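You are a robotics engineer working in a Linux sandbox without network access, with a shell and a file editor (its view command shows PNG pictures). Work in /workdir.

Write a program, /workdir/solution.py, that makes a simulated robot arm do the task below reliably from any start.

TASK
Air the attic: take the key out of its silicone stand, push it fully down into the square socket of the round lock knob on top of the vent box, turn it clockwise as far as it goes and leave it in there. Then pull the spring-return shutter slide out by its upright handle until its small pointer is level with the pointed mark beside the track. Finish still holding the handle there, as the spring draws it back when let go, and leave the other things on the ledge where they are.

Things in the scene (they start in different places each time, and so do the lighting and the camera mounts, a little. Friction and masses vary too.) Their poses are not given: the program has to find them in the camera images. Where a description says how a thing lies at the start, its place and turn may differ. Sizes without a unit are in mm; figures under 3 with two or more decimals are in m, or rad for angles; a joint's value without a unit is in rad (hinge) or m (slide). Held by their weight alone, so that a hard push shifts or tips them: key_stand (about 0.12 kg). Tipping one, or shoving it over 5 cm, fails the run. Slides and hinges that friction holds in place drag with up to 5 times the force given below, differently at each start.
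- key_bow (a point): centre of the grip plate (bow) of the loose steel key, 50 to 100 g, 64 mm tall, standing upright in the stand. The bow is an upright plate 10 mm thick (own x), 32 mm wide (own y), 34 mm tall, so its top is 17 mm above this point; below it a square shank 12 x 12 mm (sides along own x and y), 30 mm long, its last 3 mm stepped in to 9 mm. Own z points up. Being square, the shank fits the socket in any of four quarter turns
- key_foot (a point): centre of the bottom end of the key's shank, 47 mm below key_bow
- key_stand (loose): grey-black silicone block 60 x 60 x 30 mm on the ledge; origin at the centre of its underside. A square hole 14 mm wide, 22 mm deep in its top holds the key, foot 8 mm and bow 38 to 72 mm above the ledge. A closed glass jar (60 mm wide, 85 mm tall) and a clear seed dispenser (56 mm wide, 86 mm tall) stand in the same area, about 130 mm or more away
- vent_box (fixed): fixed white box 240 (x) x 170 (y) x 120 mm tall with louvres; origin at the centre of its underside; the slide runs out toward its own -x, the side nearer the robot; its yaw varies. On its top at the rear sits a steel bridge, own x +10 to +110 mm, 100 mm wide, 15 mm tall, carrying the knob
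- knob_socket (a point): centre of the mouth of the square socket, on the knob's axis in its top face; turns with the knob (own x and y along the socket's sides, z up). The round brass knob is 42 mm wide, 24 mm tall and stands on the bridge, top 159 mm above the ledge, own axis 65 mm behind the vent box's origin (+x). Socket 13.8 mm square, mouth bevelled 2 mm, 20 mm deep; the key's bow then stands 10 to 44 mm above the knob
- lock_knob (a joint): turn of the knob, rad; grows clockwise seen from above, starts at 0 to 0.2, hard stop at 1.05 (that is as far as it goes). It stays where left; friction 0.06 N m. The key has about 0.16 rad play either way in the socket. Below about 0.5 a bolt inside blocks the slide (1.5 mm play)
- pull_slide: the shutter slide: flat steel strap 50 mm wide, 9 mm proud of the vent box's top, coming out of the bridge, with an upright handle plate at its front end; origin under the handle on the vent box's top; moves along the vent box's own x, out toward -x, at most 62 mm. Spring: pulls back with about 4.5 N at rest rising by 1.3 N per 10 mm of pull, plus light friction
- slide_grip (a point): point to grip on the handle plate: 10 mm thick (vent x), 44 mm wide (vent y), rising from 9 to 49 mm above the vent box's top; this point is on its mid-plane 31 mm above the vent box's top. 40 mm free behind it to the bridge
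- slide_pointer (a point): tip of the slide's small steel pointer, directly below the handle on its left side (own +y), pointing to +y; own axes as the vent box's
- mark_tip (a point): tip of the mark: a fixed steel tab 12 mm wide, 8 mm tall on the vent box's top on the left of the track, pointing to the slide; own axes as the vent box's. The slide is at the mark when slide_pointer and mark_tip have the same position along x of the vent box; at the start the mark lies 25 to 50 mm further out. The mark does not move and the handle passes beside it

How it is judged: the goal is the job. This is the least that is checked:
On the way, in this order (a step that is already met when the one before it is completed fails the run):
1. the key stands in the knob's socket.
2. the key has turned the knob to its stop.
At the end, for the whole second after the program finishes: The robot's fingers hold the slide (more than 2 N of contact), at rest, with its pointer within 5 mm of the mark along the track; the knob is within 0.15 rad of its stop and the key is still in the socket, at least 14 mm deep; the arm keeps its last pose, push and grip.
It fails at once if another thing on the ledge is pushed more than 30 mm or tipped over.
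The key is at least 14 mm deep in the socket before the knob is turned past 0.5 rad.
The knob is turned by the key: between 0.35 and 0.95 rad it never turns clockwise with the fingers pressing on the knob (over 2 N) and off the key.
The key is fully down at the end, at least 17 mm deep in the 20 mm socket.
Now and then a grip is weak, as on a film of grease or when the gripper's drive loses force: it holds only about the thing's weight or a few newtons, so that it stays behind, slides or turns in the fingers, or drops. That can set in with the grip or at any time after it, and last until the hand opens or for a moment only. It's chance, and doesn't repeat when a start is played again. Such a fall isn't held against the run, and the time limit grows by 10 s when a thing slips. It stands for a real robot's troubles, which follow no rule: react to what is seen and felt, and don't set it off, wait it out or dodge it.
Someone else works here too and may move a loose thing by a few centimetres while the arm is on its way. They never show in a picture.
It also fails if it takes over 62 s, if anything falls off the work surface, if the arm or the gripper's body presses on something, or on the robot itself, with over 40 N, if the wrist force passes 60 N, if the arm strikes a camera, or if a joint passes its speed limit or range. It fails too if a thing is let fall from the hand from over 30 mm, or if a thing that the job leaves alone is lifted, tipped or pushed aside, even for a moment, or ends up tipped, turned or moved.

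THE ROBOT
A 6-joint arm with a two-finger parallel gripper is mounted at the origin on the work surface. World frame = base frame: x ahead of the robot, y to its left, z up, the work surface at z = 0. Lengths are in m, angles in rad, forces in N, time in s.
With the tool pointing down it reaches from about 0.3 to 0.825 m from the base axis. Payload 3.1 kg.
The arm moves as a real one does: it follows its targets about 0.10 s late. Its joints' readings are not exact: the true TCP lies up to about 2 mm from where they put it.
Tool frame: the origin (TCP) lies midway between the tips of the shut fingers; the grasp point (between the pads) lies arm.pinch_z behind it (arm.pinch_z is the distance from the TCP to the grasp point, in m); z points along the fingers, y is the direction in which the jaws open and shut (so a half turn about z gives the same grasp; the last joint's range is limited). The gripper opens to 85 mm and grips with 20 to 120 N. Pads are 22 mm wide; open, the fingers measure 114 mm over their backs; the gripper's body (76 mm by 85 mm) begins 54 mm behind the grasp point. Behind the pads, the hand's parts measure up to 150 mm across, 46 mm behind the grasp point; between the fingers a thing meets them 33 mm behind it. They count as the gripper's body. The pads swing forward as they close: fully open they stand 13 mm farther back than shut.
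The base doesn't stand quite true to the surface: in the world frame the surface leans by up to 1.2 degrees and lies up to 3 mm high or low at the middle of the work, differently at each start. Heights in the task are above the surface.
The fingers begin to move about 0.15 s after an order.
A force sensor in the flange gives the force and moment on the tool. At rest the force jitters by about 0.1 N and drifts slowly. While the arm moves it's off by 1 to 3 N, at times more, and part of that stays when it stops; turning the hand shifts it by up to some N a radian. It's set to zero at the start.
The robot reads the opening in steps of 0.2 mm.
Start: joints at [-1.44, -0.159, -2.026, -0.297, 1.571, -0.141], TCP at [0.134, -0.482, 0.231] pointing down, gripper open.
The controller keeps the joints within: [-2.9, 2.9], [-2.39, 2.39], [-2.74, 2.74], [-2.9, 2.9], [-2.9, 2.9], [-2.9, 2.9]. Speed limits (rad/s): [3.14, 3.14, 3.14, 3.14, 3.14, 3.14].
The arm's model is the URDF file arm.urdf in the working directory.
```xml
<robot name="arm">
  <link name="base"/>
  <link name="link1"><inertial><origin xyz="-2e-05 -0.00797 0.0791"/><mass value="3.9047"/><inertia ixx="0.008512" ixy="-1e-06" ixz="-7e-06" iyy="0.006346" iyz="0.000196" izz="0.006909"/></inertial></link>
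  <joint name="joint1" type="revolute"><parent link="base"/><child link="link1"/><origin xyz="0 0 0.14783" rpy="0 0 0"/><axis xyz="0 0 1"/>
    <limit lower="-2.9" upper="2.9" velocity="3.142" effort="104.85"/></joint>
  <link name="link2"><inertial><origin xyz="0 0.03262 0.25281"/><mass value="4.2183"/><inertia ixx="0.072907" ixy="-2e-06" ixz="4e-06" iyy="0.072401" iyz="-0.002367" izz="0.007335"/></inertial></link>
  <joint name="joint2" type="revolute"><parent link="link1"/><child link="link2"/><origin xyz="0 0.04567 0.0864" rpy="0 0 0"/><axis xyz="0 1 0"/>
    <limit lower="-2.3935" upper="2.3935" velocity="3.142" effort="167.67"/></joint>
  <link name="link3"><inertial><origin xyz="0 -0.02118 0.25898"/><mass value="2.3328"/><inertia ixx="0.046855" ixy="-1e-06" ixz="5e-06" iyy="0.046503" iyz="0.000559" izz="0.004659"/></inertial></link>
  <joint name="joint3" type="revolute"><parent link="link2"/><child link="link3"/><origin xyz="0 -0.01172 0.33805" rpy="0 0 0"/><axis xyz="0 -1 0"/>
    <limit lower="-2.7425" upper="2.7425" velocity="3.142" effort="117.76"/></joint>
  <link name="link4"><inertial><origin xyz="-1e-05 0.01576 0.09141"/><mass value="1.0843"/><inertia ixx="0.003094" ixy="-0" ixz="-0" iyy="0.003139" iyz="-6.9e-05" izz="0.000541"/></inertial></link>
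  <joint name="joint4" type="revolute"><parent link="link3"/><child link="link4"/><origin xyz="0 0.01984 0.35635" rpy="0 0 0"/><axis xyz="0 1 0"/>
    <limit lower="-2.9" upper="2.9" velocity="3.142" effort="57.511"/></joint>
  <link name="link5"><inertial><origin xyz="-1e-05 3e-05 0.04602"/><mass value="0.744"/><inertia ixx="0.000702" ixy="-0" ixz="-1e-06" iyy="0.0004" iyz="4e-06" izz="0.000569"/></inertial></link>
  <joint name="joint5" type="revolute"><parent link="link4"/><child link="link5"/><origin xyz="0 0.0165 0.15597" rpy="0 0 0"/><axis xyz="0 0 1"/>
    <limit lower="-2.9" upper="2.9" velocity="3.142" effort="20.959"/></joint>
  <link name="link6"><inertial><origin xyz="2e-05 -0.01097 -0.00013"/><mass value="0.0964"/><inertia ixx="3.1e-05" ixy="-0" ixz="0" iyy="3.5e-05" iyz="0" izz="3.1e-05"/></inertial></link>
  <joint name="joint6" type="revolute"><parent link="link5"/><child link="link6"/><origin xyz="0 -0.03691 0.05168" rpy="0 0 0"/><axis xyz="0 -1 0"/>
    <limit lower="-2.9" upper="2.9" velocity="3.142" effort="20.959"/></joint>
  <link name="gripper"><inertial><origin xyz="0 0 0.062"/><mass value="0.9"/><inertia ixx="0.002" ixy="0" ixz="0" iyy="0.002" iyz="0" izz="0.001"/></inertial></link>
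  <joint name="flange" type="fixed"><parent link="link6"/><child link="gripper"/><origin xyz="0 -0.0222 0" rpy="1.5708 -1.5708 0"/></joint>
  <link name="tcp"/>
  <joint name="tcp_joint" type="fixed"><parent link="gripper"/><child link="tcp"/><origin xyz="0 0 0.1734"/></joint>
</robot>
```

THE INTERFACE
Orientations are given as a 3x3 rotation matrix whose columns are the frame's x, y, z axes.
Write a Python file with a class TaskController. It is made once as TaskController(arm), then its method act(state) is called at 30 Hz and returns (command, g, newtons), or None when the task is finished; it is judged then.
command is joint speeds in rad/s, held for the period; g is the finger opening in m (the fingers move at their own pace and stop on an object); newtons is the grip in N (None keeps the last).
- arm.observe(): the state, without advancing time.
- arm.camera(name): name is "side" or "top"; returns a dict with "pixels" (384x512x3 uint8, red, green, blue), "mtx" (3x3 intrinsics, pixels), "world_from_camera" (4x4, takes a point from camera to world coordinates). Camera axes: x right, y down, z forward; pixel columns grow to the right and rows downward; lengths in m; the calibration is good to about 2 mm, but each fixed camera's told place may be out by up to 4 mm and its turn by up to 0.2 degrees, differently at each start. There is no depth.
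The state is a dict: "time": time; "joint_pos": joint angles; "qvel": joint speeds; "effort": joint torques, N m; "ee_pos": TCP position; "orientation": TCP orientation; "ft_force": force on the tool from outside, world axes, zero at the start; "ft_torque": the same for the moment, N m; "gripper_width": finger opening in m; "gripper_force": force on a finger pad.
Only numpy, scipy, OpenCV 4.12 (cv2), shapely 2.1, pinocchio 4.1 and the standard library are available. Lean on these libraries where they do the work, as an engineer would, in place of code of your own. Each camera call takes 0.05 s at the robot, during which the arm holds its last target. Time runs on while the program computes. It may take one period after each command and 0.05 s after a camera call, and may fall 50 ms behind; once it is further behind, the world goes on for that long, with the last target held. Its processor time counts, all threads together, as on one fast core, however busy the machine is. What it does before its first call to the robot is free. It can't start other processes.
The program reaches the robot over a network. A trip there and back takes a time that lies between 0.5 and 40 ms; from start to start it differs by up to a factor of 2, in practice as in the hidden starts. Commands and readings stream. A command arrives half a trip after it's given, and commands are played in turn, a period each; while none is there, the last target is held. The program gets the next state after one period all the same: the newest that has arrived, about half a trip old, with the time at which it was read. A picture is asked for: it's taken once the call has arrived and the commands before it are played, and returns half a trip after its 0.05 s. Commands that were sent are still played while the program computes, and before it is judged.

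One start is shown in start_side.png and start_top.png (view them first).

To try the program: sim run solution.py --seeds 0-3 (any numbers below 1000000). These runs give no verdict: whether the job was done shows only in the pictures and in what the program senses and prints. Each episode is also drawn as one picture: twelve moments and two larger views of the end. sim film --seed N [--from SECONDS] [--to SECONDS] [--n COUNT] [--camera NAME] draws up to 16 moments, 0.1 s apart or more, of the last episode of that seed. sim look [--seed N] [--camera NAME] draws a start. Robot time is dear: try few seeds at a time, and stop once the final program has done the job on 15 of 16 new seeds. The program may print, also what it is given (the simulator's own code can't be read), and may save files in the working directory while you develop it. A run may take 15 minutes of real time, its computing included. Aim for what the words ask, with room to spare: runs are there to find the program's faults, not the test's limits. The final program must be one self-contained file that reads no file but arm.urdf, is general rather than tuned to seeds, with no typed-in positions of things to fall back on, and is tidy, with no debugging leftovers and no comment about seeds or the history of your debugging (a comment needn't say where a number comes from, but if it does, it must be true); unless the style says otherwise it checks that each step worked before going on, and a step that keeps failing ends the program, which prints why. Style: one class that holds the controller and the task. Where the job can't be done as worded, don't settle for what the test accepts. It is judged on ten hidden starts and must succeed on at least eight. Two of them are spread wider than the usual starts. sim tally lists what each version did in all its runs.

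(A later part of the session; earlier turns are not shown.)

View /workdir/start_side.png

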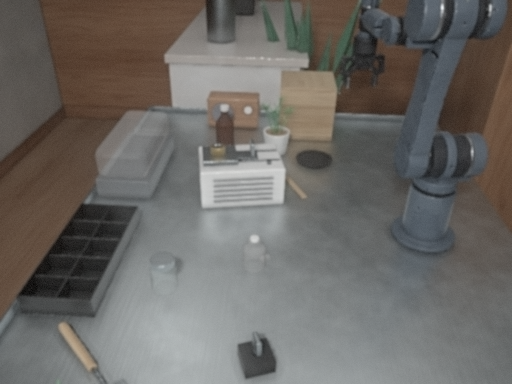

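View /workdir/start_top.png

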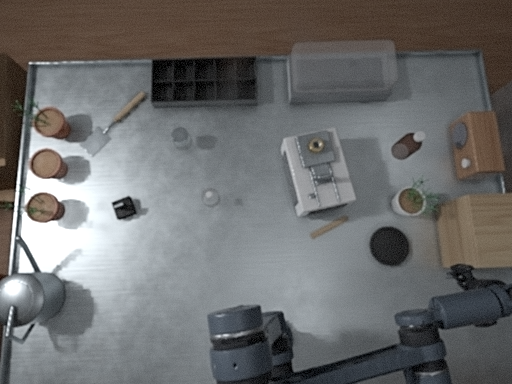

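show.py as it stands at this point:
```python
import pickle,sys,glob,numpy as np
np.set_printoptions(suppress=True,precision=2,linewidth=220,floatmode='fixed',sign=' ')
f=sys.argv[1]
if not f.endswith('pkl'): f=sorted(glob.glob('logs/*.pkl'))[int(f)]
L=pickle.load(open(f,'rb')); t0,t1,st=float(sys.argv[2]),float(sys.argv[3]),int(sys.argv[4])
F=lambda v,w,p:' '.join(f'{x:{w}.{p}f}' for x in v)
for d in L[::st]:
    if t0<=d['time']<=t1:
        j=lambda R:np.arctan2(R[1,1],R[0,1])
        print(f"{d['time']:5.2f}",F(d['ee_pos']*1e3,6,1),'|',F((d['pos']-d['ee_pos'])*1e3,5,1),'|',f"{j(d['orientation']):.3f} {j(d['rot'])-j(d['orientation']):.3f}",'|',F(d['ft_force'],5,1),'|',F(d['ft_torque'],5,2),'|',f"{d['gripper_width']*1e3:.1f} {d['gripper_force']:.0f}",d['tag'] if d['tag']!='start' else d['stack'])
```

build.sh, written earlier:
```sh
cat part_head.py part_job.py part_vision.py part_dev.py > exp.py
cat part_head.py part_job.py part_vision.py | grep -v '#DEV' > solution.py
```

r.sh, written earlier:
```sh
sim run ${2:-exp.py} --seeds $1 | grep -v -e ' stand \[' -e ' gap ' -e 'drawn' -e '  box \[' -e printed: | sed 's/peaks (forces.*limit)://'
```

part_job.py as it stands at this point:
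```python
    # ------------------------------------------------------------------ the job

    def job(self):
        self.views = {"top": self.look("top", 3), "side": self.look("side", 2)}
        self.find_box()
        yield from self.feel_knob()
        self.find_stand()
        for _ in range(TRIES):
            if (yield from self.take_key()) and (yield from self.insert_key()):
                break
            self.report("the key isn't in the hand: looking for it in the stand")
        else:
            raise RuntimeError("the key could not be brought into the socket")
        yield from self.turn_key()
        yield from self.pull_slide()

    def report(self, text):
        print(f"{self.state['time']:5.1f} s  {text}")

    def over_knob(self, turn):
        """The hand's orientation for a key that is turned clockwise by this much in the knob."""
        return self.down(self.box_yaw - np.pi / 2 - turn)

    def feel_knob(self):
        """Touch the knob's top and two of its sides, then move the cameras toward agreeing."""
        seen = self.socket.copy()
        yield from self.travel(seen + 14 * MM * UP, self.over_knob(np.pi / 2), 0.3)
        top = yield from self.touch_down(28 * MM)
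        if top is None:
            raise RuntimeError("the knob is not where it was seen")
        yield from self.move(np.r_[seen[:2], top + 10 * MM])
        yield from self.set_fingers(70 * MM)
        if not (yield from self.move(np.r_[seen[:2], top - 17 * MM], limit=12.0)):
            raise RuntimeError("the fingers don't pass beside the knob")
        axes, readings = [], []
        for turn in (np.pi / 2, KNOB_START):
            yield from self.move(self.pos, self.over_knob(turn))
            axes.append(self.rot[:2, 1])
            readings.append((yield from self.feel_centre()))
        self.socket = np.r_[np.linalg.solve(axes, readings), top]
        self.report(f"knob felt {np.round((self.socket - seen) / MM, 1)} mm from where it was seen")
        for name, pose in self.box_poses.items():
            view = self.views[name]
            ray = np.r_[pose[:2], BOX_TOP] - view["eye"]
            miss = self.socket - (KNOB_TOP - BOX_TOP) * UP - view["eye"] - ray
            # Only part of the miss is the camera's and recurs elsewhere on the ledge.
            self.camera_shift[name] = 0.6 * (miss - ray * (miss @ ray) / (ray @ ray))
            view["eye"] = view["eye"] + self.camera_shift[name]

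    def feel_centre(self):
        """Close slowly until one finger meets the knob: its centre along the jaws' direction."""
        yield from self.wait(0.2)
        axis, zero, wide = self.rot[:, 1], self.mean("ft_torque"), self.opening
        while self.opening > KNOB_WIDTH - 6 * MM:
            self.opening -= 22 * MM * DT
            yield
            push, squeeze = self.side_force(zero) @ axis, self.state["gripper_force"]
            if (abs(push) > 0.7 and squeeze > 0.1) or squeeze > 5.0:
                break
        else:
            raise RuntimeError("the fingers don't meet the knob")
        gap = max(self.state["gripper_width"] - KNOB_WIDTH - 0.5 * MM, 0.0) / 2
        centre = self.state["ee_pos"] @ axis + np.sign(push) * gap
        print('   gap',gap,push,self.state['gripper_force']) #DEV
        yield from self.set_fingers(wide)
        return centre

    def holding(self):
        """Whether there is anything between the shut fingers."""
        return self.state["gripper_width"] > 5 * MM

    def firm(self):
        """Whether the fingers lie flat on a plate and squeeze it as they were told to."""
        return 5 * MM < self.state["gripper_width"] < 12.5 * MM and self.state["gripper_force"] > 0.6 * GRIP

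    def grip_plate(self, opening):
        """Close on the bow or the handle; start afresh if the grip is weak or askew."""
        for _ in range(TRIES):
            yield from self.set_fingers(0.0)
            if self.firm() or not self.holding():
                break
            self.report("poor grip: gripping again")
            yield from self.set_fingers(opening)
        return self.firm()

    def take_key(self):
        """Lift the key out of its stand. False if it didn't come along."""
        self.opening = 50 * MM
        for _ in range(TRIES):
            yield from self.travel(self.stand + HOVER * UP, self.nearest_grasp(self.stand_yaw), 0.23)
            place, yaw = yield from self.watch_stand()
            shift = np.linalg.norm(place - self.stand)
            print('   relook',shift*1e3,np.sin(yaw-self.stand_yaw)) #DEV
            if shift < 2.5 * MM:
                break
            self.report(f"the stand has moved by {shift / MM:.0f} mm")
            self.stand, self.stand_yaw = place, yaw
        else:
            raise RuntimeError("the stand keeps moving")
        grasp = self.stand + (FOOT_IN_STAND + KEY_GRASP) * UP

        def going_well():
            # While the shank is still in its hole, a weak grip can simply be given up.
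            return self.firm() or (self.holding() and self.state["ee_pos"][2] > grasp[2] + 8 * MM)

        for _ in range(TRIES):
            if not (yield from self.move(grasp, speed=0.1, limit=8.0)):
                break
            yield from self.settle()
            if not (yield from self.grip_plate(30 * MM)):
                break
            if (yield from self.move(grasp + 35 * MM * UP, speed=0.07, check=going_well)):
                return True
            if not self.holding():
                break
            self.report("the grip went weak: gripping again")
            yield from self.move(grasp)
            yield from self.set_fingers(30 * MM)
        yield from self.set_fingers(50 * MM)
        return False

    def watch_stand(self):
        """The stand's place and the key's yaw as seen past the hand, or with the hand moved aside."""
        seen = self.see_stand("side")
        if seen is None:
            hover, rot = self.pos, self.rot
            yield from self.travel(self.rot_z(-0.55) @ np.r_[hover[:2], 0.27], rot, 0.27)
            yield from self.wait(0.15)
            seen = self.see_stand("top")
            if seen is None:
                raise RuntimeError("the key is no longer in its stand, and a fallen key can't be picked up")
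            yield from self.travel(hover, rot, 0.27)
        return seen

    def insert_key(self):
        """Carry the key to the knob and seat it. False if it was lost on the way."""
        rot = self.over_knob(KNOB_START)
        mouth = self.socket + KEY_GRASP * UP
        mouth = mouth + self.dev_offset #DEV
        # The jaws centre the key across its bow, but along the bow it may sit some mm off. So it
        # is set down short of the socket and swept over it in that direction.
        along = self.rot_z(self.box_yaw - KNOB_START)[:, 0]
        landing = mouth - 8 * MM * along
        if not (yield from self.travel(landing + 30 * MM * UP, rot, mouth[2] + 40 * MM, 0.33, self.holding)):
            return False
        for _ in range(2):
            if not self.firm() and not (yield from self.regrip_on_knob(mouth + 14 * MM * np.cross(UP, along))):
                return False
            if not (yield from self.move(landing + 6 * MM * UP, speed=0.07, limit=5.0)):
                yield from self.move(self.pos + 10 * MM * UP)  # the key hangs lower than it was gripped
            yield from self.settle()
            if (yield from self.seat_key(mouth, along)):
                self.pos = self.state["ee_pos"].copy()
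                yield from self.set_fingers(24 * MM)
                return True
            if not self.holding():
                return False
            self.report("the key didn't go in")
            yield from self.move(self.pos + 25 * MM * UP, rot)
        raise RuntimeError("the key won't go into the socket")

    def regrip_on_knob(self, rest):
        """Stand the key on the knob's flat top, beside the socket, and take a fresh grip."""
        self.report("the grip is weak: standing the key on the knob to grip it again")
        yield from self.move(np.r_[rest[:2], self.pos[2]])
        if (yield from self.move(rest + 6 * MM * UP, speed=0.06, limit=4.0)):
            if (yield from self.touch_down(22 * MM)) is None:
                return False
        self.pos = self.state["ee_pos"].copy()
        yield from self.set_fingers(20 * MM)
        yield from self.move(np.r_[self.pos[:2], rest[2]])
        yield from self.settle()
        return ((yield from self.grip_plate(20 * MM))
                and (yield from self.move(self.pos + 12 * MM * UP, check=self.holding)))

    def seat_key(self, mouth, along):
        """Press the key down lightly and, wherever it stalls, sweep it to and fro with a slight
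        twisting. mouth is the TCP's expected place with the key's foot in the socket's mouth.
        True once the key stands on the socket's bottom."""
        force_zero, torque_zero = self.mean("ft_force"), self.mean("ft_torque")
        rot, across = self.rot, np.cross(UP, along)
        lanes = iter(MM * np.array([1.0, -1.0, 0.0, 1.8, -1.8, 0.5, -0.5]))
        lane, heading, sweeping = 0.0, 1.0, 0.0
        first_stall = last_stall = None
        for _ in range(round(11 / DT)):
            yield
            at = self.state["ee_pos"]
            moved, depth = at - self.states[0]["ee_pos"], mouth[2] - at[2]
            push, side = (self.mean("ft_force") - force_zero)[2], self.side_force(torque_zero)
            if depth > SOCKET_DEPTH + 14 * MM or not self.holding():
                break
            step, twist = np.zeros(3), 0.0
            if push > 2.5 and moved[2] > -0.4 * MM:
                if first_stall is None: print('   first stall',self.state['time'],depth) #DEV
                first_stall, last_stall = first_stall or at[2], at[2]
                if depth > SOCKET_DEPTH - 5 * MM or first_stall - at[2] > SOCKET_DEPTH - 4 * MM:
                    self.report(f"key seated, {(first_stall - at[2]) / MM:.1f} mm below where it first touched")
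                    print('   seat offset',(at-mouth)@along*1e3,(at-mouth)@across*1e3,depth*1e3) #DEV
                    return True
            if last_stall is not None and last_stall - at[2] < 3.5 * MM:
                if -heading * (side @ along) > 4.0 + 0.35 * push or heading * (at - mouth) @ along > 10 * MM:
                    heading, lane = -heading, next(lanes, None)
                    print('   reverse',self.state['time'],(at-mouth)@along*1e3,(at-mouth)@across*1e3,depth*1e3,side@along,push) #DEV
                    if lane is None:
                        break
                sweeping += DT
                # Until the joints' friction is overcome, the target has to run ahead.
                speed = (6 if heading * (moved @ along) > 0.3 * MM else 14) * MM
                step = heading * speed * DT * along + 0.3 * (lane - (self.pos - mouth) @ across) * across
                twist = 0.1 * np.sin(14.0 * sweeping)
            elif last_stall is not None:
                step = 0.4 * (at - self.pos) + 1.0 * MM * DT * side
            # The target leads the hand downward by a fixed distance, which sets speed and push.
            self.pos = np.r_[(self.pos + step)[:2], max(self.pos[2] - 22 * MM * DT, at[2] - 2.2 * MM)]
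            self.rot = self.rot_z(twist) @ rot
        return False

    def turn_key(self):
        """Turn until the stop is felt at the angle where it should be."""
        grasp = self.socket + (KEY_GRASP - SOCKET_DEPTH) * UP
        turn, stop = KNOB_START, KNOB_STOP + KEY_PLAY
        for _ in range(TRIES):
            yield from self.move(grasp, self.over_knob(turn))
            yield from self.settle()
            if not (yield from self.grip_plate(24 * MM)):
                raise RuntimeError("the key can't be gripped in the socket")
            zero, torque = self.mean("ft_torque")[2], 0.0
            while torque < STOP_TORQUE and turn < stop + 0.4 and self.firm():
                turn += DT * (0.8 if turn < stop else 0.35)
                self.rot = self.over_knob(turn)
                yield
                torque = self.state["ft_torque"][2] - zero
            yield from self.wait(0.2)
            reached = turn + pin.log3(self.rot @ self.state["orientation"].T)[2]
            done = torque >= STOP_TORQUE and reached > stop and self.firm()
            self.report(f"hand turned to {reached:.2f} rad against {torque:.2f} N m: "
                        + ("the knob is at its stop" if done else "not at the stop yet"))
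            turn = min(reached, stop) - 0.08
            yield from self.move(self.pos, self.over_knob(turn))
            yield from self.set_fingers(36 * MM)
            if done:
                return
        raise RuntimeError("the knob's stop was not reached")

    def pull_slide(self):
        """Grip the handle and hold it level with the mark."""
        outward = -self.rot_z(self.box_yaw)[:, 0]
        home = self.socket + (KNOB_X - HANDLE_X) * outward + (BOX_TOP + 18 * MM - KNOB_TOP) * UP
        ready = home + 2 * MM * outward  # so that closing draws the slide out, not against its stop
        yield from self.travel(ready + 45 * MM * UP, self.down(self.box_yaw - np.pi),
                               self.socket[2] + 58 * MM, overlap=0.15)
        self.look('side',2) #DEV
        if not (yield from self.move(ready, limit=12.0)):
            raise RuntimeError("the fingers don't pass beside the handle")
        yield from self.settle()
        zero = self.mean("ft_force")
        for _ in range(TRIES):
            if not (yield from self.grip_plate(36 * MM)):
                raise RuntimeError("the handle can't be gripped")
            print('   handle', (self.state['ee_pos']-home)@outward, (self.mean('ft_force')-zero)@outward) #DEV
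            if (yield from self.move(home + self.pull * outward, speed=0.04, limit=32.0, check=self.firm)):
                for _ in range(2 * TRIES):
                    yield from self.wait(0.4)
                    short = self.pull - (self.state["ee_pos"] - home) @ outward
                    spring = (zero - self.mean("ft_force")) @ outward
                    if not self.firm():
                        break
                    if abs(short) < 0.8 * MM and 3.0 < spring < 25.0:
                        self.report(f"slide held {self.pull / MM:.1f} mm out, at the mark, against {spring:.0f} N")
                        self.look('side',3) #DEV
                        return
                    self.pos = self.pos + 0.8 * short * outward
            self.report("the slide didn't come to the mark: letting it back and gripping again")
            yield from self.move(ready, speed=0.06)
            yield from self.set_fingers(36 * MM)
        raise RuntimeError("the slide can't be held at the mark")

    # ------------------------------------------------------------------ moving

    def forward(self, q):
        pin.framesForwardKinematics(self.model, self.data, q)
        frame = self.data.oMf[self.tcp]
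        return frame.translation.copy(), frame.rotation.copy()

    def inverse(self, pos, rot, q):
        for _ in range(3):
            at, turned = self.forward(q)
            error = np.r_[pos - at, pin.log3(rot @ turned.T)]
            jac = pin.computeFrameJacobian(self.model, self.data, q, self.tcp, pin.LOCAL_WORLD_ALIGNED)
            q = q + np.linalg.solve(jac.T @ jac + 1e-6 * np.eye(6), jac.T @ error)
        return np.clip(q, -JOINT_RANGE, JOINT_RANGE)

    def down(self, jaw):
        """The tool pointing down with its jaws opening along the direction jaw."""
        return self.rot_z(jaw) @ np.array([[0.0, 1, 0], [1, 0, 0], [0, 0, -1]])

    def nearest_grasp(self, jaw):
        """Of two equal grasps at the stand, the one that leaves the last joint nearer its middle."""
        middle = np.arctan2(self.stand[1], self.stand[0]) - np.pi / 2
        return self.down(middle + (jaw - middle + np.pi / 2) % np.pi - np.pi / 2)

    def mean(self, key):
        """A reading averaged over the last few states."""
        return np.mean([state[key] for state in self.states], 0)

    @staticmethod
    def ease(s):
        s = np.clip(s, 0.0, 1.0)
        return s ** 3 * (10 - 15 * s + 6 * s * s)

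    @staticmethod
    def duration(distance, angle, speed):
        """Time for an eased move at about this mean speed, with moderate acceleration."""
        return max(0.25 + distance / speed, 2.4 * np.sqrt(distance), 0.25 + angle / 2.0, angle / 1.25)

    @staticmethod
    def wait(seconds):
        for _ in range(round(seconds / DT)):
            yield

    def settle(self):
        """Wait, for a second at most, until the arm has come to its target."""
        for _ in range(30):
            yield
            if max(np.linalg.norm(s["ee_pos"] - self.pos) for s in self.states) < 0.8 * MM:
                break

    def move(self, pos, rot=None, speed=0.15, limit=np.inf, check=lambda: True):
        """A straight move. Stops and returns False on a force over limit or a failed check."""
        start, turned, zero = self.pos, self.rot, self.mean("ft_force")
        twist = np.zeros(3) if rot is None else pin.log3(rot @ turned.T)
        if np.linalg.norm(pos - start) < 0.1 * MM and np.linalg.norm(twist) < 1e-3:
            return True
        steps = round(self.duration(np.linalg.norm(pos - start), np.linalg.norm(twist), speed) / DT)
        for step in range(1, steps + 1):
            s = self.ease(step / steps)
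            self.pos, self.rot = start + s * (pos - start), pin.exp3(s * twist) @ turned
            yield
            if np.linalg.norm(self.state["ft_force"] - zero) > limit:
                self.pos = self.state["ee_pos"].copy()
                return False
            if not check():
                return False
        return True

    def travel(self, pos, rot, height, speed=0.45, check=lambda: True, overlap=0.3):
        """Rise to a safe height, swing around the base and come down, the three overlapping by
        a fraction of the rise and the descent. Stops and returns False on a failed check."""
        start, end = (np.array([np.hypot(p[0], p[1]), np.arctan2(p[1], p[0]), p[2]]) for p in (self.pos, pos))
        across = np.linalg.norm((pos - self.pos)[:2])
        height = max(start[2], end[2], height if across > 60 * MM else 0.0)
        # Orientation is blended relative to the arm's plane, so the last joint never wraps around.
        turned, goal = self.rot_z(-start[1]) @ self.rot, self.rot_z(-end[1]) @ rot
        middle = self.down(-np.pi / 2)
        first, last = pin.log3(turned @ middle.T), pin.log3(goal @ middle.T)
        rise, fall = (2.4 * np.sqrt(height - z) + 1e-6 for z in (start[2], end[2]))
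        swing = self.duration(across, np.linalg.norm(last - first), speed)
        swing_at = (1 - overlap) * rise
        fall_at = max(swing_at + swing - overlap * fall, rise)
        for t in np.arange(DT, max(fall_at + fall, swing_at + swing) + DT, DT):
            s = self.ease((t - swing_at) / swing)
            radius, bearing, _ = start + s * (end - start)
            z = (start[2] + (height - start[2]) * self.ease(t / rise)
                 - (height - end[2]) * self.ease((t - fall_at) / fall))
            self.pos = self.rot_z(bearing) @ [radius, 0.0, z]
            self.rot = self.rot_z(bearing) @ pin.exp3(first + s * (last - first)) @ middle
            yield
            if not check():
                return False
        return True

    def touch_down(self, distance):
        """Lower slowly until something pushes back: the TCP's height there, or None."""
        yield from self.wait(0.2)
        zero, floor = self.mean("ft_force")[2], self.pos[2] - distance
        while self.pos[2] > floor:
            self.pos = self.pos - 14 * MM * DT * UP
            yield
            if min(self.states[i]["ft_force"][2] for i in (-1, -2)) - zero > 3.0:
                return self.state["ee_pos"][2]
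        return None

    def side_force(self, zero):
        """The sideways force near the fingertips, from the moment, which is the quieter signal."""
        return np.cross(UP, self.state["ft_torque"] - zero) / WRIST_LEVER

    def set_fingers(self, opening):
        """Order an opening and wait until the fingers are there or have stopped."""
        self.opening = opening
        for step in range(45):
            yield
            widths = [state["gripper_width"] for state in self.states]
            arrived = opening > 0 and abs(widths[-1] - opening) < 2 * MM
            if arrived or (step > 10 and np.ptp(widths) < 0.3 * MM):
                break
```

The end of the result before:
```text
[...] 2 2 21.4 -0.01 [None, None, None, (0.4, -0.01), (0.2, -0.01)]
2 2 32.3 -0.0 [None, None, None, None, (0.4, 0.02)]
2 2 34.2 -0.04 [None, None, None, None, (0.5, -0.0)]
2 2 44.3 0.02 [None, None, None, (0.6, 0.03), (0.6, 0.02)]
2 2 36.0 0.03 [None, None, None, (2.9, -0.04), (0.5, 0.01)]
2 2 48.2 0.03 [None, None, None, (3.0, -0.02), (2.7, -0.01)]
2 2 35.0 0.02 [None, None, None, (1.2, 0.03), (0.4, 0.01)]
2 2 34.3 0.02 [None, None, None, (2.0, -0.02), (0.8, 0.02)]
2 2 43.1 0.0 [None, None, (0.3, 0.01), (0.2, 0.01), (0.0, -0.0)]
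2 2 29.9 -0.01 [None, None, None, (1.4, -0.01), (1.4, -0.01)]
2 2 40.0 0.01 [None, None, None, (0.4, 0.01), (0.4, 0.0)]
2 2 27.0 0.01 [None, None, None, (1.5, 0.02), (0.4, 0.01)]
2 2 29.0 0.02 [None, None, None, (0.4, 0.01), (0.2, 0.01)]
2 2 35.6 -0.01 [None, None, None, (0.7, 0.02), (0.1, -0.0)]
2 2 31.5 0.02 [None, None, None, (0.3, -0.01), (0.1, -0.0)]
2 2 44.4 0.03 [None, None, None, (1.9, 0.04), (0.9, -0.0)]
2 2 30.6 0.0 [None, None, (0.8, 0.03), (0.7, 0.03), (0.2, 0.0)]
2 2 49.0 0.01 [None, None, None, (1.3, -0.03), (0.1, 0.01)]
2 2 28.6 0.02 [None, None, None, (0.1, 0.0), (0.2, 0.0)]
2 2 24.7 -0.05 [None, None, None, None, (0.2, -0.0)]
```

```bash
cd /workdir; python - <<'E'
s=open('part_job.py').read()
s=s.replace('''        else:
            raise RuntimeError("the stand keeps moving")
''','')
open('part_job.py','w').write(s)
E
sh build.sh; cat exp.py > inj.py; cat >> inj.py <<'E'
    fake=False
    def find_stand(s):
        super().find_stand()
        s.mode=int(abs(s.socket[0])*1e5)%2; print('mode',s.mode)
        s.stand=s.stand+[.025,-.025,0]; s.stand_yaw+=.4
        if s.mode: s.stand_bias.pop('side',None)
        s.dev_offset=s.rot_z(s.box_yaw-.1)[:,1]*(.0017 if s.mode else -.0017)
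    def firm(s): return super().firm() and not s.fake
    def set_fingers(s,o):
        if o>0: s.fake=False
        yield from super().set_fingers(o)
    def insert_key(s):
        s.fake=not s.mode
        return (yield from super().insert_key())
    def pull_slide(s):
        done=False
        for _ in super().pull_slide():
            if not done and not s.mode and s.opening==0 and (s.socket-s.state['ee_pos'])@s.rot_z(s.box_yaw)[:,0]>.115: s.fake=done=True
            yield
E
sh r.sh 30-33 inj.py
```

```text
seed 30: ran (43.5 s, 0.45 s of it while the program computed)
   {'wrist_N': 20.02, 'joint_speed': 0.74}
       marks [-0.061 -0.063] [0.3298 0.8058] 2
     10.9 s  knob felt [ 2.  -3.5 -2.4] mm from where it was seen
    mode 0
       relook 35.35203709635341 -0.4044062563678328
     14.1 s  the stand has moved by 35 mm
       relook 0.1337316087924983 -0.002645492490032128
     20.8 s  the grip is weak: standing the key on the knob to grip it again
       first stall 27.1417 0.0011371674660003717
       reverse 28.4083 -0.3261385148664495 0.1783398772893762 3.274776141433539 -9.9017908313146 16.430240101555306
       reverse 29.8083 -6.3731224876243315 1.0794874241958525 3.2245382692402957 8.700870440040863 12.597088818179797
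     31.3 s  key seated, 19.9 mm below where it first touched
       seat offset -2.5855305763364713 2.475732095430357 21.02219931739377
     34.9 s  hand turned to 1.41 rad against 0.64 N m: the knob is at its stop
       handle 0.0013549955538238432 -5.019234849590672
     39.3 s  the slide didn't come to the mark: letting it back and gripping again
       handle 0.003916064168639208 -5.521135672572651
     42.0 s  slide held 27.4 mm out, at the mark, against 9 N
    logs/1799216513726172890.pkl
seed 31: ran (43.23 s, 0.38 s of it while the program computed)
   {'wrist_N': 17.5, 'joint_speed': 0.74}
       marks [-0.068 -0.068] [0.7999 0.6419] 2
     11.2 s  knob felt [ 0.  -3.7 -2.7] mm from where it was seen
    mode 1
       relook 35.199891870882254 -0.3846452038608934
     17.7 s  the stand has moved by 35 mm
       relook 0.254733923194365 -0.0033717388585382964
       first stall 28.6417 0.00017550401977670105
     31.2 s  key seated, 19.9 mm below where it first touched
       seat offset 2.751913888773696 -2.315513675479269 20.061359267809415
     32.9 s  hand turned to 0.18 rad against 0.00 N m: not at the stop yet
     36.3 s  hand turned to 1.42 rad against 0.62 N m: the knob is at its stop
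       handle 0.001397153895230288 -4.70943215667027
     41.8 s  slide held 33.0 mm out, at the mark, against 10 N
    logs/1799216513599533592.pkl
seed 32: ran (55.43 s, 0.47 s of it while the program computed)
   {'wrist_N': 23.46, 'joint_speed': 0.74}
       marks [-0.066 -0.067] [1.782  1.3753] 2
     10.3 s  knob felt [ 1.6 -8.2 -0.2] mm from where it was seen
    mode 1
       relook 34.95199618730392 -0.3868111457680679
     17.4 s  the stand has moved by 35 mm
       relook 0.0981587994828902 -0.000618350215921183
       first stall 29.8667 0.000175356858292397
       reverse 31.8667 3.8809100471371307 0.5381067542076191 2.40751258338448 -11.756861560919052 19.518211535948815
       reverse 33.2 -2.1672637803847032 1.4623749763540677 2.2098430748042075 9.051113059036789 12.472743219785906
       reverse 34.4667 3.8340915534527293 0.5607710677798379 2.366582486293983 -10.455110666985203 18.02059894574024
       reverse 35.7667 -2.271702012406005 1.6008045769767851 2.2071881931278456 9.192480211366817 12.61191734856309
       reverse 37.0667 3.964386424781802 1.2414345023583544 2.3217422080653582 -11.092612255733028 17.77215358040778
       reverse 38.4 -2.304805210222695 1.0363417608034076 2.2164771155724905 9.359353085163374 12.207996481216993
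       reverse 39.7333 3.9892853205288192 1.2599210949568278 2.32795846972314 -11.74314976365123 18.783114102481804
     40.3 s  the key didn't go in
       first stall 42.3667 0.00017703738209559616
     44.6 s  key seated, 19.9 mm below where it first touched
       seat offset 1.3508946671570243 -1.7325502101332122 20.102924541458954
     48.5 s  hand turned to 1.41 rad against 0.60 N m: the knob is at its stop
       handle 0.0016873307287879498 -4.721366268898665
     54.0 s  slide held 31.4 mm out, at the mark, against 9 N
    logs/1799216513719639674.pkl
seed 33: ran (45.78 s, 0.5 s of it while the program computed)
   {'wrist_N': 20.59, 'joint_speed': 0.74}
       marks [-0.067 -0.067] [1.3493 3.5869] 2
     10.8 s  knob felt [ 3.3 -4.1 -0.2] mm from where it was seen
    mode 0
       relook 35.487719097163534 -0.43070028966096996
     13.5 s  the stand has moved by 35 mm
       relook 0.2595851577076637 -0.0013987508182392232
     18.9 s  the grip is weak: standing the key on the knob to grip it again
       first stall 24.5917 0.0002683208154737049
       reverse 27.5583 10.086342136318711 -2.3432998553369426 0.6628577071068342 -0.6799520749710887 13.164016314999275
       reverse 30.1583 -4.4651298464944515 1.0017251242309495 2.4946788843521475 8.719879761398198 12.717069037202254
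       reverse 31.4583 1.522673501696657 -0.23219488891232795 2.6774140173203564 -10.15890068773286 16.58532451345154
       reverse 32.525 -3.190939987625215 1.0565601693294049 3.2375839736315526 9.694462756316272 10.595267138481953
     33.6 s  key seated, 20.1 mm below where it first touched
       seat offset -1.1917541223776937 2.2619220245102856 20.38229985592513
     37.2 s  hand turned to 1.42 rad against 0.61 N m: the knob is at its stop
       handle 0.0016094023923645946 -5.002409808518668
     41.5 s  the slide didn't come to the mark: letting it back and gripping again
       handle 0.00405142361313856 -5.404402153501654
     44.3 s  slide held 32.0 mm out, at the mark, against 9 N
    logs/1799216513554163687.pkl
4 run
```

```bash
cd /workdir; python - <<'E'
s=open('part_job.py').read()
s=s.replace("[1.0, -1.0, 0.0, 1.8, -1.8, 0.5, -0.5]","[1.2, -1.2, 2.4, -2.4, 0.6, -0.6, 0.0]")
old="                step = heading * speed * DT * along + 0.3 * (lane - (self.pos - mouth) @ across) * across\n"
assert old in s
s=s.replace(old,'''                steer = 0.14 * (lane - (at - mouth) @ across) + 0.03 * (at - self.pos) @ across
                step = heading * speed * DT * along + steer * across
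''')
open('part_job.py','w').write(s)
E
sh build.sh; cat exp.py > inj.py; cat >> inj.py <<'E'
    def find_stand(s):
        super().find_stand()
        s.dev_offset=s.rot_z(s.box_yaw-.1)[:,1]*(.0019 if int(abs(s.socket[0])*1e5)%2 else -.0017)
    def turn_key(s):
        raise RuntimeError('dev')
        yield
E
sh r.sh 31-33 inj.py
```

```text
seed 31: ran (23.92 s, 0.51 s of it while the program computed)
   {'wrist_N': 17.63, 'joint_speed': 0.74}
       marks [-0.068 -0.068] [0.7999 0.6419] 2
     11.2 s  knob felt [ 0.  -3.7 -2.7] mm from where it was seen
       relook 0.033600857816365674 -0.022084886537598783
       first stall 19.8833 0.00015421675172053173
     22.4 s  key seated, 19.9 mm below where it first touched
       seat offset 2.757371154678177 -1.4474095274124945 20.057698709234685
    Giving up at 22.6 s: dev
    logs/1799216592476355125.pkl
seed 32: ran (27.67 s, 0.62 s of it while the program computed)
   {'wrist_N': 18.65, 'joint_speed': 0.74}
       marks [-0.066 -0.067] [1.782  1.3753] 2
     10.5 s  knob felt [ 1.6 -8.3 -0.2] mm from where it was seen
       relook 0.39991358397828386 0.002424824690121469
       first stall 23.8 0.00014838626629457008
     26.1 s  key seated, 19.9 mm below where it first touched
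       seat offset 1.9247876995592768 -0.5674101101594597 20.092740081145088
    Giving up at 26.4 s: dev
    logs/1799216592487273766.pkl
seed 33: ran (23.45 s, 0.41 s of it while the program computed)
   {'wrist_N': 17.17, 'joint_speed': 0.74}
       marks [-0.067 -0.067] [1.3493 3.5869] 2
     10.7 s  knob felt [ 3.3 -4.1 -0.2] mm from where it was seen
       relook 0.17758461268130035 -0.04034666374513047
       first stall 19.4833 -0.0010305787831342283
     21.9 s  key seated, 20.1 mm below where it first touched
       seat offset 0.02589648959410149 -0.7458379387939983 19.102633091547222
    Giving up at 22.1 s: dev
    logs/1799216592445114002.pkl
3 run
```

```bash
cd /workdir; cat solution.py | head -480; awk 'length>110{print FILENAME":"FNR": "length}' solution.py; wc -l solution.py; python show.py logs/1799216592487273766.pkl 10 24 15 | cut -c1-28,100-
```

```text
"""Air the attic: put the key into the lock knob, turn it, pull the shutter slide to the mark.

The cameras place things to a few mm by fitting their shapes to the pictures. The bare fingers
then feel the knob, which fixes the socket and takes out most of the cameras' mounting error.
The job is a generator that yields once per control period.
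"""
from collections import deque

import cv2
import numpy as np
import pinocchio as pin
from scipy import ndimage
from scipy.optimize import least_squares

MM = 1e-3
DT = 1 / 30
UP = np.array([0.0, 0.0, 1.0])

TRIES = 4

# Robot
START_JOINTS = np.array([-1.44, -0.159, -2.026, -0.297, 1.571, -0.141])
JOINT_RANGE = np.array([2.9, 2.39, 2.74, 2.9, 2.9, 2.9]) - 0.05
MAX_JOINT_SPEED = 2.5
REACH = np.array([[0.2, -0.6], [0.88, 0.68]])  # corners of the area that is searched
GRIP = 80.0
WRIST_LEVER = 0.2  # from the force sensor to about where things are touched

# Cameras: blur in pixels; how bright the bow's flanks look compared with the ledge
CAMERAS = {"top": dict(blur=0.55, bow_shade=0.1), "side": dict(blur=0.9, bow_shade=0.6)}
CAMERA_ERROR, SURFACE_ERROR = 3 * MM, 3.5 * MM

# Vent box, in its own frame
BOX_TOP, KNOB_TOP = 120 * MM, 159 * MM
KNOB_X, HANDLE_X = 65 * MM, -35 * MM
KNOB_WIDTH, SOCKET_DEPTH = 42 * MM, 20 * MM
KNOB_START, KNOB_STOP, KEY_PLAY = 0.1, 1.05, 0.16  # the start is the middle of its range
STOP_TORQUE = 0.6  # twice the knob's greatest friction

# Key
KEY_GRASP = 36 * MM  # the fingertips' height above the key's foot
FOOT_IN_STAND = 8 * MM  # the foot's height above the ledge
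HOVER = 110 * MM  # the fingertips' height above the ledge for a last look at the stand


class TaskController:
    def __init__(self, arm):
        cv2.setNumThreads(1)
        self.arm = arm
        self.model = pin.buildModelFromUrdf("arm.urdf")
        self.data = self.model.createData()
        self.tcp = self.model.getFrameId("tcp")

        block = self.block
        self.stand_shape = [
            block(-30, 30, -30, 30, 0, 30),  # stand
            block(-6, 6, -6, 6, 30, 38),  # shank
            block(-5, 5, -16, 16, 38, 72)]  # bow
        self.box_shape = [
            block(-120, 120, -85, 85, 0, 120),  # housing
            block(-112, 10, -33, -28, 120, 123),  # right rail
            block(-47, 10, -25, 25, 120, 129),  # strap
            block(-112, 10, 28, 33, 120, 123),  # left rail
            block(10, 110, -50, 50, 120, 135),  # bridge
            block(-40, -30, -22, 22, 129, 169),  # handle
            self.drum(65, 21.5, 135, 159),  # knob
            block(58, 72, -7, 7, 158.9, 159)]  # socket

        self.q = START_JOINTS.copy()  # the joint target the robot holds
        self.pos, self.rot = self.forward(self.q)  # the TCP's target
        self.opening = 0.0
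        self.states = deque(maxlen=5)
        self.camera_shift = {name: np.zeros(3) for name in CAMERAS}
        self.script = self.job()

    def act(self, state):
        self.state = state
        self.states.append(state)
        try:
            next(self.script)
        except StopIteration:
            return None
        except RuntimeError as reason:
            print(f"Giving up at {state['time']:.1f} s: {reason}")
            return None
        speed = (self.inverse(self.pos, self.rot, self.q) - self.q) / DT
        speed /= max(1.0, np.abs(speed).max() / MAX_JOINT_SPEED)
        self.q = self.q + speed * DT
        return speed, self.opening, GRIP

    # ------------------------------------------------------------------ the job

    def job(self):
        self.views = {"top": self.look("top", 3), "side": self.look("side", 2)}
        self.find_box()
        yield from self.feel_knob()
        self.find_stand()
        for _ in range(TRIES):
            if (yield from self.take_key()) and (yield from self.insert_key()):
                break
            self.report("the key isn't in the hand: looking for it in the stand")
        else:
            raise RuntimeError("the key could not be brought into the socket")
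        yield from self.turn_key()
        yield from self.pull_slide()

    def report(self, text):
        print(f"{self.state['time']:5.1f} s  {text}")

    def over_knob(self, turn):
        """The hand's orientation for a key that is turned clockwise by this much in the knob."""
        return self.down(self.box_yaw - np.pi / 2 - turn)

    def feel_knob(self):
        """Touch the knob's top and two of its sides, then move the cameras toward agreeing."""
        seen = self.socket.copy()
        yield from self.travel(seen + 14 * MM * UP, self.over_knob(np.pi / 2), 0.3)
        top = yield from self.touch_down(28 * MM)
        if top is None:
            raise RuntimeError("the knob is not where it was seen")
        yield from self.move(np.r_[seen[:2], top + 10 * MM])
        yield from self.set_fingers(70 * MM)
        if not (yield from self.move(np.r_[seen[:2], top - 17 * MM], limit=12.0)):
            raise RuntimeError("the fingers don't pass beside the knob")
        axes, readings = [], []
        for turn in (np.pi / 2, KNOB_START):
            yield from self.move(self.pos, self.over_knob(turn))
            axes.append(self.rot[:2, 1])
            readings.append((yield from self.feel_centre()))
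        self.socket = np.r_[np.linalg.solve(axes, readings), top]
        self.report(f"knob felt {np.round((self.socket - seen) / MM, 1)} mm from where it was seen")
        for name, pose in self.box_poses.items():
            view = self.views[name]
            ray = np.r_[pose[:2], BOX_TOP] - view["eye"]
            miss = self.socket - (KNOB_TOP - BOX_TOP) * UP - view["eye"] - ray
            # Only part of the miss is the camera's and recurs elsewhere on the ledge.
            self.camera_shift[name] = 0.6 * (miss - ray * (miss @ ray) / (ray @ ray))
            view["eye"] = view["eye"] + self.camera_shift[name]

    def feel_centre(self):
        """Close slowly until one finger meets the knob: its centre along the jaws' direction."""
        yield from self.wait(0.2)
        axis, zero, wide = self.rot[:, 1], self.mean("ft_torque"), self.opening
        while self.opening > KNOB_WIDTH - 6 * MM:
            self.opening -= 22 * MM * DT
            yield
            push, squeeze = self.side_force(zero) @ axis, self.state["gripper_force"]
            if (abs(push) > 0.7 and squeeze > 0.1) or squeeze > 5.0:
                break
        else:
            raise RuntimeError("the fingers don't meet the knob")
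        gap = max(self.state["gripper_width"] - KNOB_WIDTH - 0.5 * MM, 0.0) / 2
        centre = self.state["ee_pos"] @ axis + np.sign(push) * gap
        yield from self.set_fingers(wide)
        return centre

    def holding(self):
        """Whether there is anything between the shut fingers."""
        return self.state["gripper_width"] > 5 * MM

    def firm(self):
        """Whether the fingers lie flat on a plate and squeeze it as they were told to."""
        return 5 * MM < self.state["gripper_width"] < 12.5 * MM and self.state["gripper_force"] > 0.6 * GRIP

    def grip_plate(self, opening):
        """Close on the bow or the handle; start afresh if the grip is weak or askew."""
        for _ in range(TRIES):
            yield from self.set_fingers(0.0)
            if self.firm() or not self.holding():
                break
            self.report("poor grip: gripping again")
            yield from self.set_fingers(opening)
        return self.firm()

    def take_key(self):
        """Lift the key out of its stand. False if it didn't come along."""
        self.opening = 50 * MM
        for _ in range(TRIES):
            yield from self.travel(self.stand + HOVER * UP, self.nearest_grasp(self.stand_yaw), 0.23)
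            place, yaw = yield from self.watch_stand()
            shift = np.linalg.norm(place - self.stand)
            if shift < 2.5 * MM:
                break
            self.report(f"the stand has moved by {shift / MM:.0f} mm")
            self.stand, self.stand_yaw = place, yaw
        grasp = self.stand + (FOOT_IN_STAND + KEY_GRASP) * UP

        def going_well():
            # While the shank is still in its hole, a weak grip can simply be given up.
            return self.firm() or (self.holding() and self.state["ee_pos"][2] > grasp[2] + 8 * MM)

        for _ in range(TRIES):
            if not (yield from self.move(grasp, speed=0.1, limit=8.0)):
                break
            yield from self.settle()
            if not (yield from self.grip_plate(30 * MM)):
                break
            if (yield from self.move(grasp + 35 * MM * UP, speed=0.07, check=going_well)):
                return True
            if not self.holding():
                break
            self.report("the grip went weak: gripping again")
            yield from self.move(grasp)
            yield from self.set_fingers(30 * MM)
        yield from self.set_fingers(50 * MM)
        return False

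    def watch_stand(self):
        """The stand's place and the key's yaw as seen past the hand, or with the hand moved aside."""
        seen = self.see_stand("side")
        if seen is None:
            hover, rot = self.pos, self.rot
            yield from self.travel(self.rot_z(-0.55) @ np.r_[hover[:2], 0.27], rot, 0.27)
            yield from self.wait(0.15)
            seen = self.see_stand("top")
            if seen is None:
                raise RuntimeError("the key is no longer in its stand, and a fallen key can't be picked up")
            yield from self.travel(hover, rot, 0.27)
        return seen

    def insert_key(self):
        """Carry the key to the knob and seat it. False if it was lost on the way."""
        rot = self.over_knob(KNOB_START)
        mouth = self.socket + KEY_GRASP * UP
        # The jaws centre the key across its bow, but along the bow it may sit some mm off. So it
        # is set down short of the socket and swept over it in that direction.
        along = self.rot_z(self.box_yaw - KNOB_START)[:, 0]
        landing = mouth - 8 * MM * along
        if not (yield from self.travel(landing + 30 * MM * UP, rot, mouth[2] + 40 * MM, 0.33, self.holding)):
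            return False
        for _ in range(2):
            if not self.firm() and not (yield from self.regrip_on_knob(mouth + 14 * MM * np.cross(UP, along))):
                return False
            if not (yield from self.move(landing + 6 * MM * UP, speed=0.07, limit=5.0)):
                yield from self.move(self.pos + 10 * MM * UP)  # the key hangs lower than it was gripped
            yield from self.settle()
            if (yield from self.seat_key(mouth, along)):
                self.pos = self.state["ee_pos"].copy()
                yield from self.set_fingers(24 * MM)
                return True
            if not self.holding():
                return False
            self.report("the key didn't go in")
            yield from self.move(self.pos + 25 * MM * UP, rot)
        raise RuntimeError("the key won't go into the socket")

    def regrip_on_knob(self, rest):
        """Stand the key on the knob's flat top, beside the socket, and take a fresh grip."""
        self.report("the grip is weak: standing the key on the knob to grip it again")
        yield from self.move(np.r_[rest[:2], self.pos[2]])
        if (yield from self.move(rest + 6 * MM * UP, speed=0.06, limit=4.0)):
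            if (yield from self.touch_down(22 * MM)) is None:
                return False
        self.pos = self.state["ee_pos"].copy()
        yield from self.set_fingers(20 * MM)
        yield from self.move(np.r_[self.pos[:2], rest[2]])
        yield from self.settle()
        return ((yield from self.grip_plate(20 * MM))
                and (yield from self.move(self.pos + 12 * MM * UP, check=self.holding)))

    def seat_key(self, mouth, along):
        """Press the key down lightly and, wherever it stalls, sweep it to and fro with a slight
        twisting. mouth is the TCP's expected place with the key's foot in the socket's mouth.
        True once the key stands on the socket's bottom."""
        force_zero, torque_zero = self.mean("ft_force"), self.mean("ft_torque")
        rot, across = self.rot, np.cross(UP, along)
        lanes = iter(MM * np.array([1.2, -1.2, 2.4, -2.4, 0.6, -0.6, 0.0]))
        lane, heading, sweeping = 0.0, 1.0, 0.0
        first_stall = last_stall = None
        for _ in range(round(11 / DT)):
            yield
            at = self.state["ee_pos"]
            moved, depth = at - self.states[0]["ee_pos"], mouth[2] - at[2]
            push, side = (self.mean("ft_force") - force_zero)[2], self.side_force(torque_zero)
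            if depth > SOCKET_DEPTH + 14 * MM or not self.holding():
                break
            step, twist = np.zeros(3), 0.0
            if push > 2.5 and moved[2] > -0.4 * MM:
                first_stall, last_stall = first_stall or at[2], at[2]
                if depth > SOCKET_DEPTH - 5 * MM or first_stall - at[2] > SOCKET_DEPTH - 4 * MM:
                    self.report(f"key seated, {(first_stall - at[2]) / MM:.1f} mm below where it first touched")
                    return True
            if last_stall is not None and last_stall - at[2] < 3.5 * MM:
                if -heading * (side @ along) > 4.0 + 0.35 * push or heading * (at - mouth) @ along > 10 * MM:
                    heading, lane = -heading, next(lanes, None)
                    if lane is None:
                        break
                sweeping += DT
                # Until the joints' friction is overcome, the target has to run ahead.
                speed = (6 if heading * (moved @ along) > 0.3 * MM else 14) * MM
                steer = 0.14 * (lane - (at - mouth) @ across) + 0.03 * (at - self.pos) @ across
                step = heading * speed * DT * along + steer * across
                twist = 0.1 * np.sin(14.0 * sweeping)
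            elif last_stall is not None:
                step = 0.4 * (at - self.pos) + 1.0 * MM * DT * side
            # The target leads the hand downward by a fixed distance, which sets speed and push.
            self.pos = np.r_[(self.pos + step)[:2], max(self.pos[2] - 22 * MM * DT, at[2] - 2.2 * MM)]
            self.rot = self.rot_z(twist) @ rot
        return False

    def turn_key(self):
        """Turn until the stop is felt at the angle where it should be."""
        grasp = self.socket + (KEY_GRASP - SOCKET_DEPTH) * UP
        turn, stop = KNOB_START, KNOB_STOP + KEY_PLAY
        for _ in range(TRIES):
            yield from self.move(grasp, self.over_knob(turn))
            yield from self.settle()
            if not (yield from self.grip_plate(24 * MM)):
                raise RuntimeError("the key can't be gripped in the socket")
            zero, torque = self.mean("ft_torque")[2], 0.0
            while torque < STOP_TORQUE and turn < stop + 0.4 and self.firm():
                turn += DT * (0.8 if turn < stop else 0.35)
                self.rot = self.over_knob(turn)
                yield
                torque = self.state["ft_torque"][2] - zero
            yield from self.wait(0.2)
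            reached = turn + pin.log3(self.rot @ self.state["orientation"].T)[2]
            done = torque >= STOP_TORQUE and reached > stop and self.firm()
            self.report(f"hand turned to {reached:.2f} rad against {torque:.2f} N m: "
                        + ("the knob is at its stop" if done else "not at the stop yet"))
            turn = min(reached, stop) - 0.08
            yield from self.move(self.pos, self.over_knob(turn))
            yield from self.set_fingers(36 * MM)
            if done:
                return
        raise RuntimeError("the knob's stop was not reached")

    def pull_slide(self):
        """Grip the handle and hold it level with the mark."""
        outward = -self.rot_z(self.box_yaw)[:, 0]
        home = self.socket + (KNOB_X - HANDLE_X) * outward + (BOX_TOP + 18 * MM - KNOB_TOP) * UP
        ready = home + 2 * MM * outward  # so that closing draws the slide out, not against its stop
        yield from self.travel(ready + 45 * MM * UP, self.down(self.box_yaw - np.pi),
                               self.socket[2] + 58 * MM, overlap=0.15)
        if not (yield from self.move(ready, limit=12.0)):
            raise RuntimeError("the fingers don't pass beside the handle")
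        yield from self.settle()
        zero = self.mean("ft_force")
        for _ in range(TRIES):
            if not (yield from self.grip_plate(36 * MM)):
                raise RuntimeError("the handle can't be gripped")
            if (yield from self.move(home + self.pull * outward, speed=0.04, limit=32.0, check=self.firm)):
                for _ in range(2 * TRIES):
                    yield from self.wait(0.4)
                    short = self.pull - (self.state["ee_pos"] - home) @ outward
                    spring = (zero - self.mean("ft_force")) @ outward
                    if not self.firm():
                        break
                    if abs(short) < 0.8 * MM and 3.0 < spring < 25.0:
                        self.report(f"slide held {self.pull / MM:.1f} mm out, at the mark, against {spring:.0f} N")
                        return
                    self.pos = self.pos + 0.8 * short * outward
            self.report("the slide didn't come to the mark: letting it back and gripping again")
            yield from self.move(ready, speed=0.06)
            yield from self.set_fingers(36 * MM)
        raise RuntimeError("the slide can't be held at the mark")

    # ------------------------------------------------------------------ moving

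    def forward(self, q):
        pin.framesForwardKinematics(self.model, self.data, q)
        frame = self.data.oMf[self.tcp]
        return frame.translation.copy(), frame.rotation.copy()

    def inverse(self, pos, rot, q):
        for _ in range(3):
            at, turned = self.forward(q)
            error = np.r_[pos - at, pin.log3(rot @ turned.T)]
            jac = pin.computeFrameJacobian(self.model, self.data, q, self.tcp, pin.LOCAL_WORLD_ALIGNED)
            q = q + np.linalg.solve(jac.T @ jac + 1e-6 * np.eye(6), jac.T @ error)
        return np.clip(q, -JOINT_RANGE, JOINT_RANGE)

    def down(self, jaw):
        """The tool pointing down with its jaws opening along the direction jaw."""
        return self.rot_z(jaw) @ np.array([[0.0, 1, 0], [1, 0, 0], [0, 0, -1]])

    def nearest_grasp(self, jaw):
        """Of two equal grasps at the stand, the one that leaves the last joint nearer its middle."""
        middle = np.arctan2(self.stand[1], self.stand[0]) - np.pi / 2
        return self.down(middle + (jaw - middle + np.pi / 2) % np.pi - np.pi / 2)

    def mean(self, key):
        """A reading averaged over the last few states."""
        return np.mean([state[key] for state in self.states], 0)

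    @staticmethod
    def ease(s):
        s = np.clip(s, 0.0, 1.0)
        return s ** 3 * (10 - 15 * s + 6 * s * s)

    @staticmethod
    def duration(distance, angle, speed):
        """Time for an eased move at about this mean speed, with moderate acceleration."""
        return max(0.25 + distance / speed, 2.4 * np.sqrt(distance), 0.25 + angle / 2.0, angle / 1.25)

    @staticmethod
    def wait(seconds):
        for _ in range(round(seconds / DT)):
            yield

    def settle(self):
        """Wait, for a second at most, until the arm has come to its target."""
        for _ in range(30):
            yield
            if max(np.linalg.norm(s["ee_pos"] - self.pos) for s in self.states) < 0.8 * MM:
                break

    def move(self, pos, rot=None, speed=0.15, limit=np.inf, check=lambda: True):
        """A straight move. Stops and returns False on a force over limit or a failed check."""
        start, turned, zero = self.pos, self.rot, self.mean("ft_force")
        twist = np.zeros(3) if rot is None else pin.log3(rot @ turned.T)
        if np.linalg.norm(pos - start) < 0.1 * MM and np.linalg.norm(twist) < 1e-3:
            return True
        steps = round(self.duration(np.linalg.norm(pos - start), np.linalg.norm(twist), speed) / DT)
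        for step in range(1, steps + 1):
            s = self.ease(step / steps)
            self.pos, self.rot = start + s * (pos - start), pin.exp3(s * twist) @ turned
            yield
            if np.linalg.norm(self.state["ft_force"] - zero) > limit:
                self.pos = self.state["ee_pos"].copy()
                return False
            if not check():
                return False
        return True

    def travel(self, pos, rot, height, speed=0.45, check=lambda: True, overlap=0.3):
        """Rise to a safe height, swing around the base and come down, the three overlapping by
        a fraction of the rise and the descent. Stops and returns False on a failed check."""
        start, end = (np.array([np.hypot(p[0], p[1]), np.arctan2(p[1], p[0]), p[2]]) for p in (self.pos, pos))
        across = np.linalg.norm((pos - self.pos)[:2])
        height = max(start[2], end[2], height if across > 60 * MM else 0.0)
        # Orientation is blended relative to the arm's plane, so the last joint never wraps around.
        turned, goal = self.rot_z(-start[1]) @ self.rot, self.rot_z(-end[1]) @ rot
        middle = self.down(-np.pi / 2)
        first, last = pin.log3(turned @ middle.T), pin.log3(goal @ middle.T)
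        rise, fall = (2.4 * np.sqrt(height - z) + 1e-6 for z in (start[2], end[2]))
        swing = self.duration(across, np.linalg.norm(last - first), speed)
        swing_at = (1 - overlap) * rise
        fall_at = max(swing_at + swing - overlap * fall, rise)
        for t in np.arange(DT, max(fall_at + fall, swing_at + swing) + DT, DT):
            s = self.ease((t - swing_at) / swing)
            radius, bearing, _ = start + s * (end - start)
            z = (start[2] + (height - start[2]) * self.ease(t / rise)
                 - (height - end[2]) * self.ease((t - fall_at) / fall))
            self.pos = self.rot_z(bearing) @ [radius, 0.0, z]
            self.rot = self.rot_z(bearing) @ pin.exp3(first + s * (last - first)) @ middle
            yield
            if not check():
                return False
        return True

    def touch_down(self, distance):
        """Lower slowly until something pushes back: the TCP's height there, or None."""
        yield from self.wait(0.2)
        zero, floor = self.mean("ft_force")[2], self.pos[2] - distance
        while self.pos[2] > floor:
            self.pos = self.pos - 14 * MM * DT * UP
            yield
            if min(self.states[i]["ft_force"][2] for i in (-1, -2)) - zero > 3.0:
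                return self.state["ee_pos"][2]
        return None

    def side_force(self, zero):
        """The sideways force near the fingertips, from the moment, which is the quieter signal."""
        return np.cross(UP, self.state["ft_torque"] - zero) / WRIST_LEVER

    def set_fingers(self, opening):
        """Order an opening and wait until the fingers are there or have stopped."""
        self.opening = opening
        for step in range(45):
            yield
            widths = [state["gripper_width"] for state in self.states]
            arrived = opening > 0 and abs(widths[-1] - opening) < 2 * MM
            if arrived or (step > 10 and np.ptp(widths) < 0.3 * MM):
                break

    # ------------------------------------------------------------------ shapes and cameras

    @staticmethod
    def rot_z(angle):
solution.py:232: 111
solution.py:281: 112
solution.py:350: 115
741 solution.py
10.17  558.8 -145.7  143.1 |05 | 54.8 0 feel_knob/feel_centre/set_fingers
10.88  556.2 -145.0  141.1 |04 | 64.2 0 take_key/travel
11.38  557.7 -145.8  222.7 |05 | 50.0 0 take_key/travel
11.88  561.5   -5.7  231.1 |02 | 50.0 0 take_key/travel
12.38  468.0  244.3  232.4 |00 | 50.0 0 take_key/travel
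12.88  404.2  316.2  221.3 |01 | 50.0 0 take_key/travel
13.38  403.4  315.5  116.4 |01 | 50.0 0 take_key/travel
13.88  402.1  311.7  144.3 |01 | 50.0 0 take_key/watch_stand/travel
14.38  406.7  309.6  262.4 |00 | 50.0 0 take_key/watch_stand/travel
14.88  479.8  175.8  265.8 |01 | 50.0 0 take_key/watch_stand/travel
15.38  508.4   52.0  266.7 |0 | 50.0 0 take_key/watch_stand/travel
15.93  507.1   70.0  269.5 |1 | 50.0 0 take_key/watch_stand/travel
16.43  455.8  233.0  269.6 |01 | 50.0 0 take_key/watch_stand/travel
16.93  404.2  317.5  253.6 |00 | 50.0 0 take_key/watch_stand/travel
17.43  404.4  317.4  124.3 |00 | 50.0 0 take_key/watch_stand/travel
17.93  404.8  314.5   98.6 |01 | 50.0 0 take_key/move
18.43  404.5  313.5   45.1 |00 | 50.0 0 take_key/move
18.93  405.2  312.9   43.9 |01 | 29.2 0 take_key/grip_plate/set_fingers
19.43  405.3  312.9   44.0 |00 | 8.7 79 take_key/move
19.93  405.3  311.8   76.7 |0 | 8.7 79 take_key/move
20.43  405.9  310.6  127.6 |0 | 8.7 79 insert_key/travel
20.93  409.0  309.8  235.8 |02 | 8.7 79 insert_key/travel
21.43  500.1  180.2  238.1 |.03 | 8.7 79 insert_key/travel
21.93  557.1  -71.4  237.7 |.06 | 8.7 79 insert_key/travel
22.43  553.2 -151.2  236.7 |04 | 8.7 79 insert_key/travel
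22.93  553.6 -150.3  213.5 |04 | 8.7 79 insert_key/move
23.43  554.0 -149.1  201.7 |03 | 8.7 79 insert_key/seat_key
23.93  555.1 -149.6  196.4 |02 | 8.7 80 insert_key/seat_key
```

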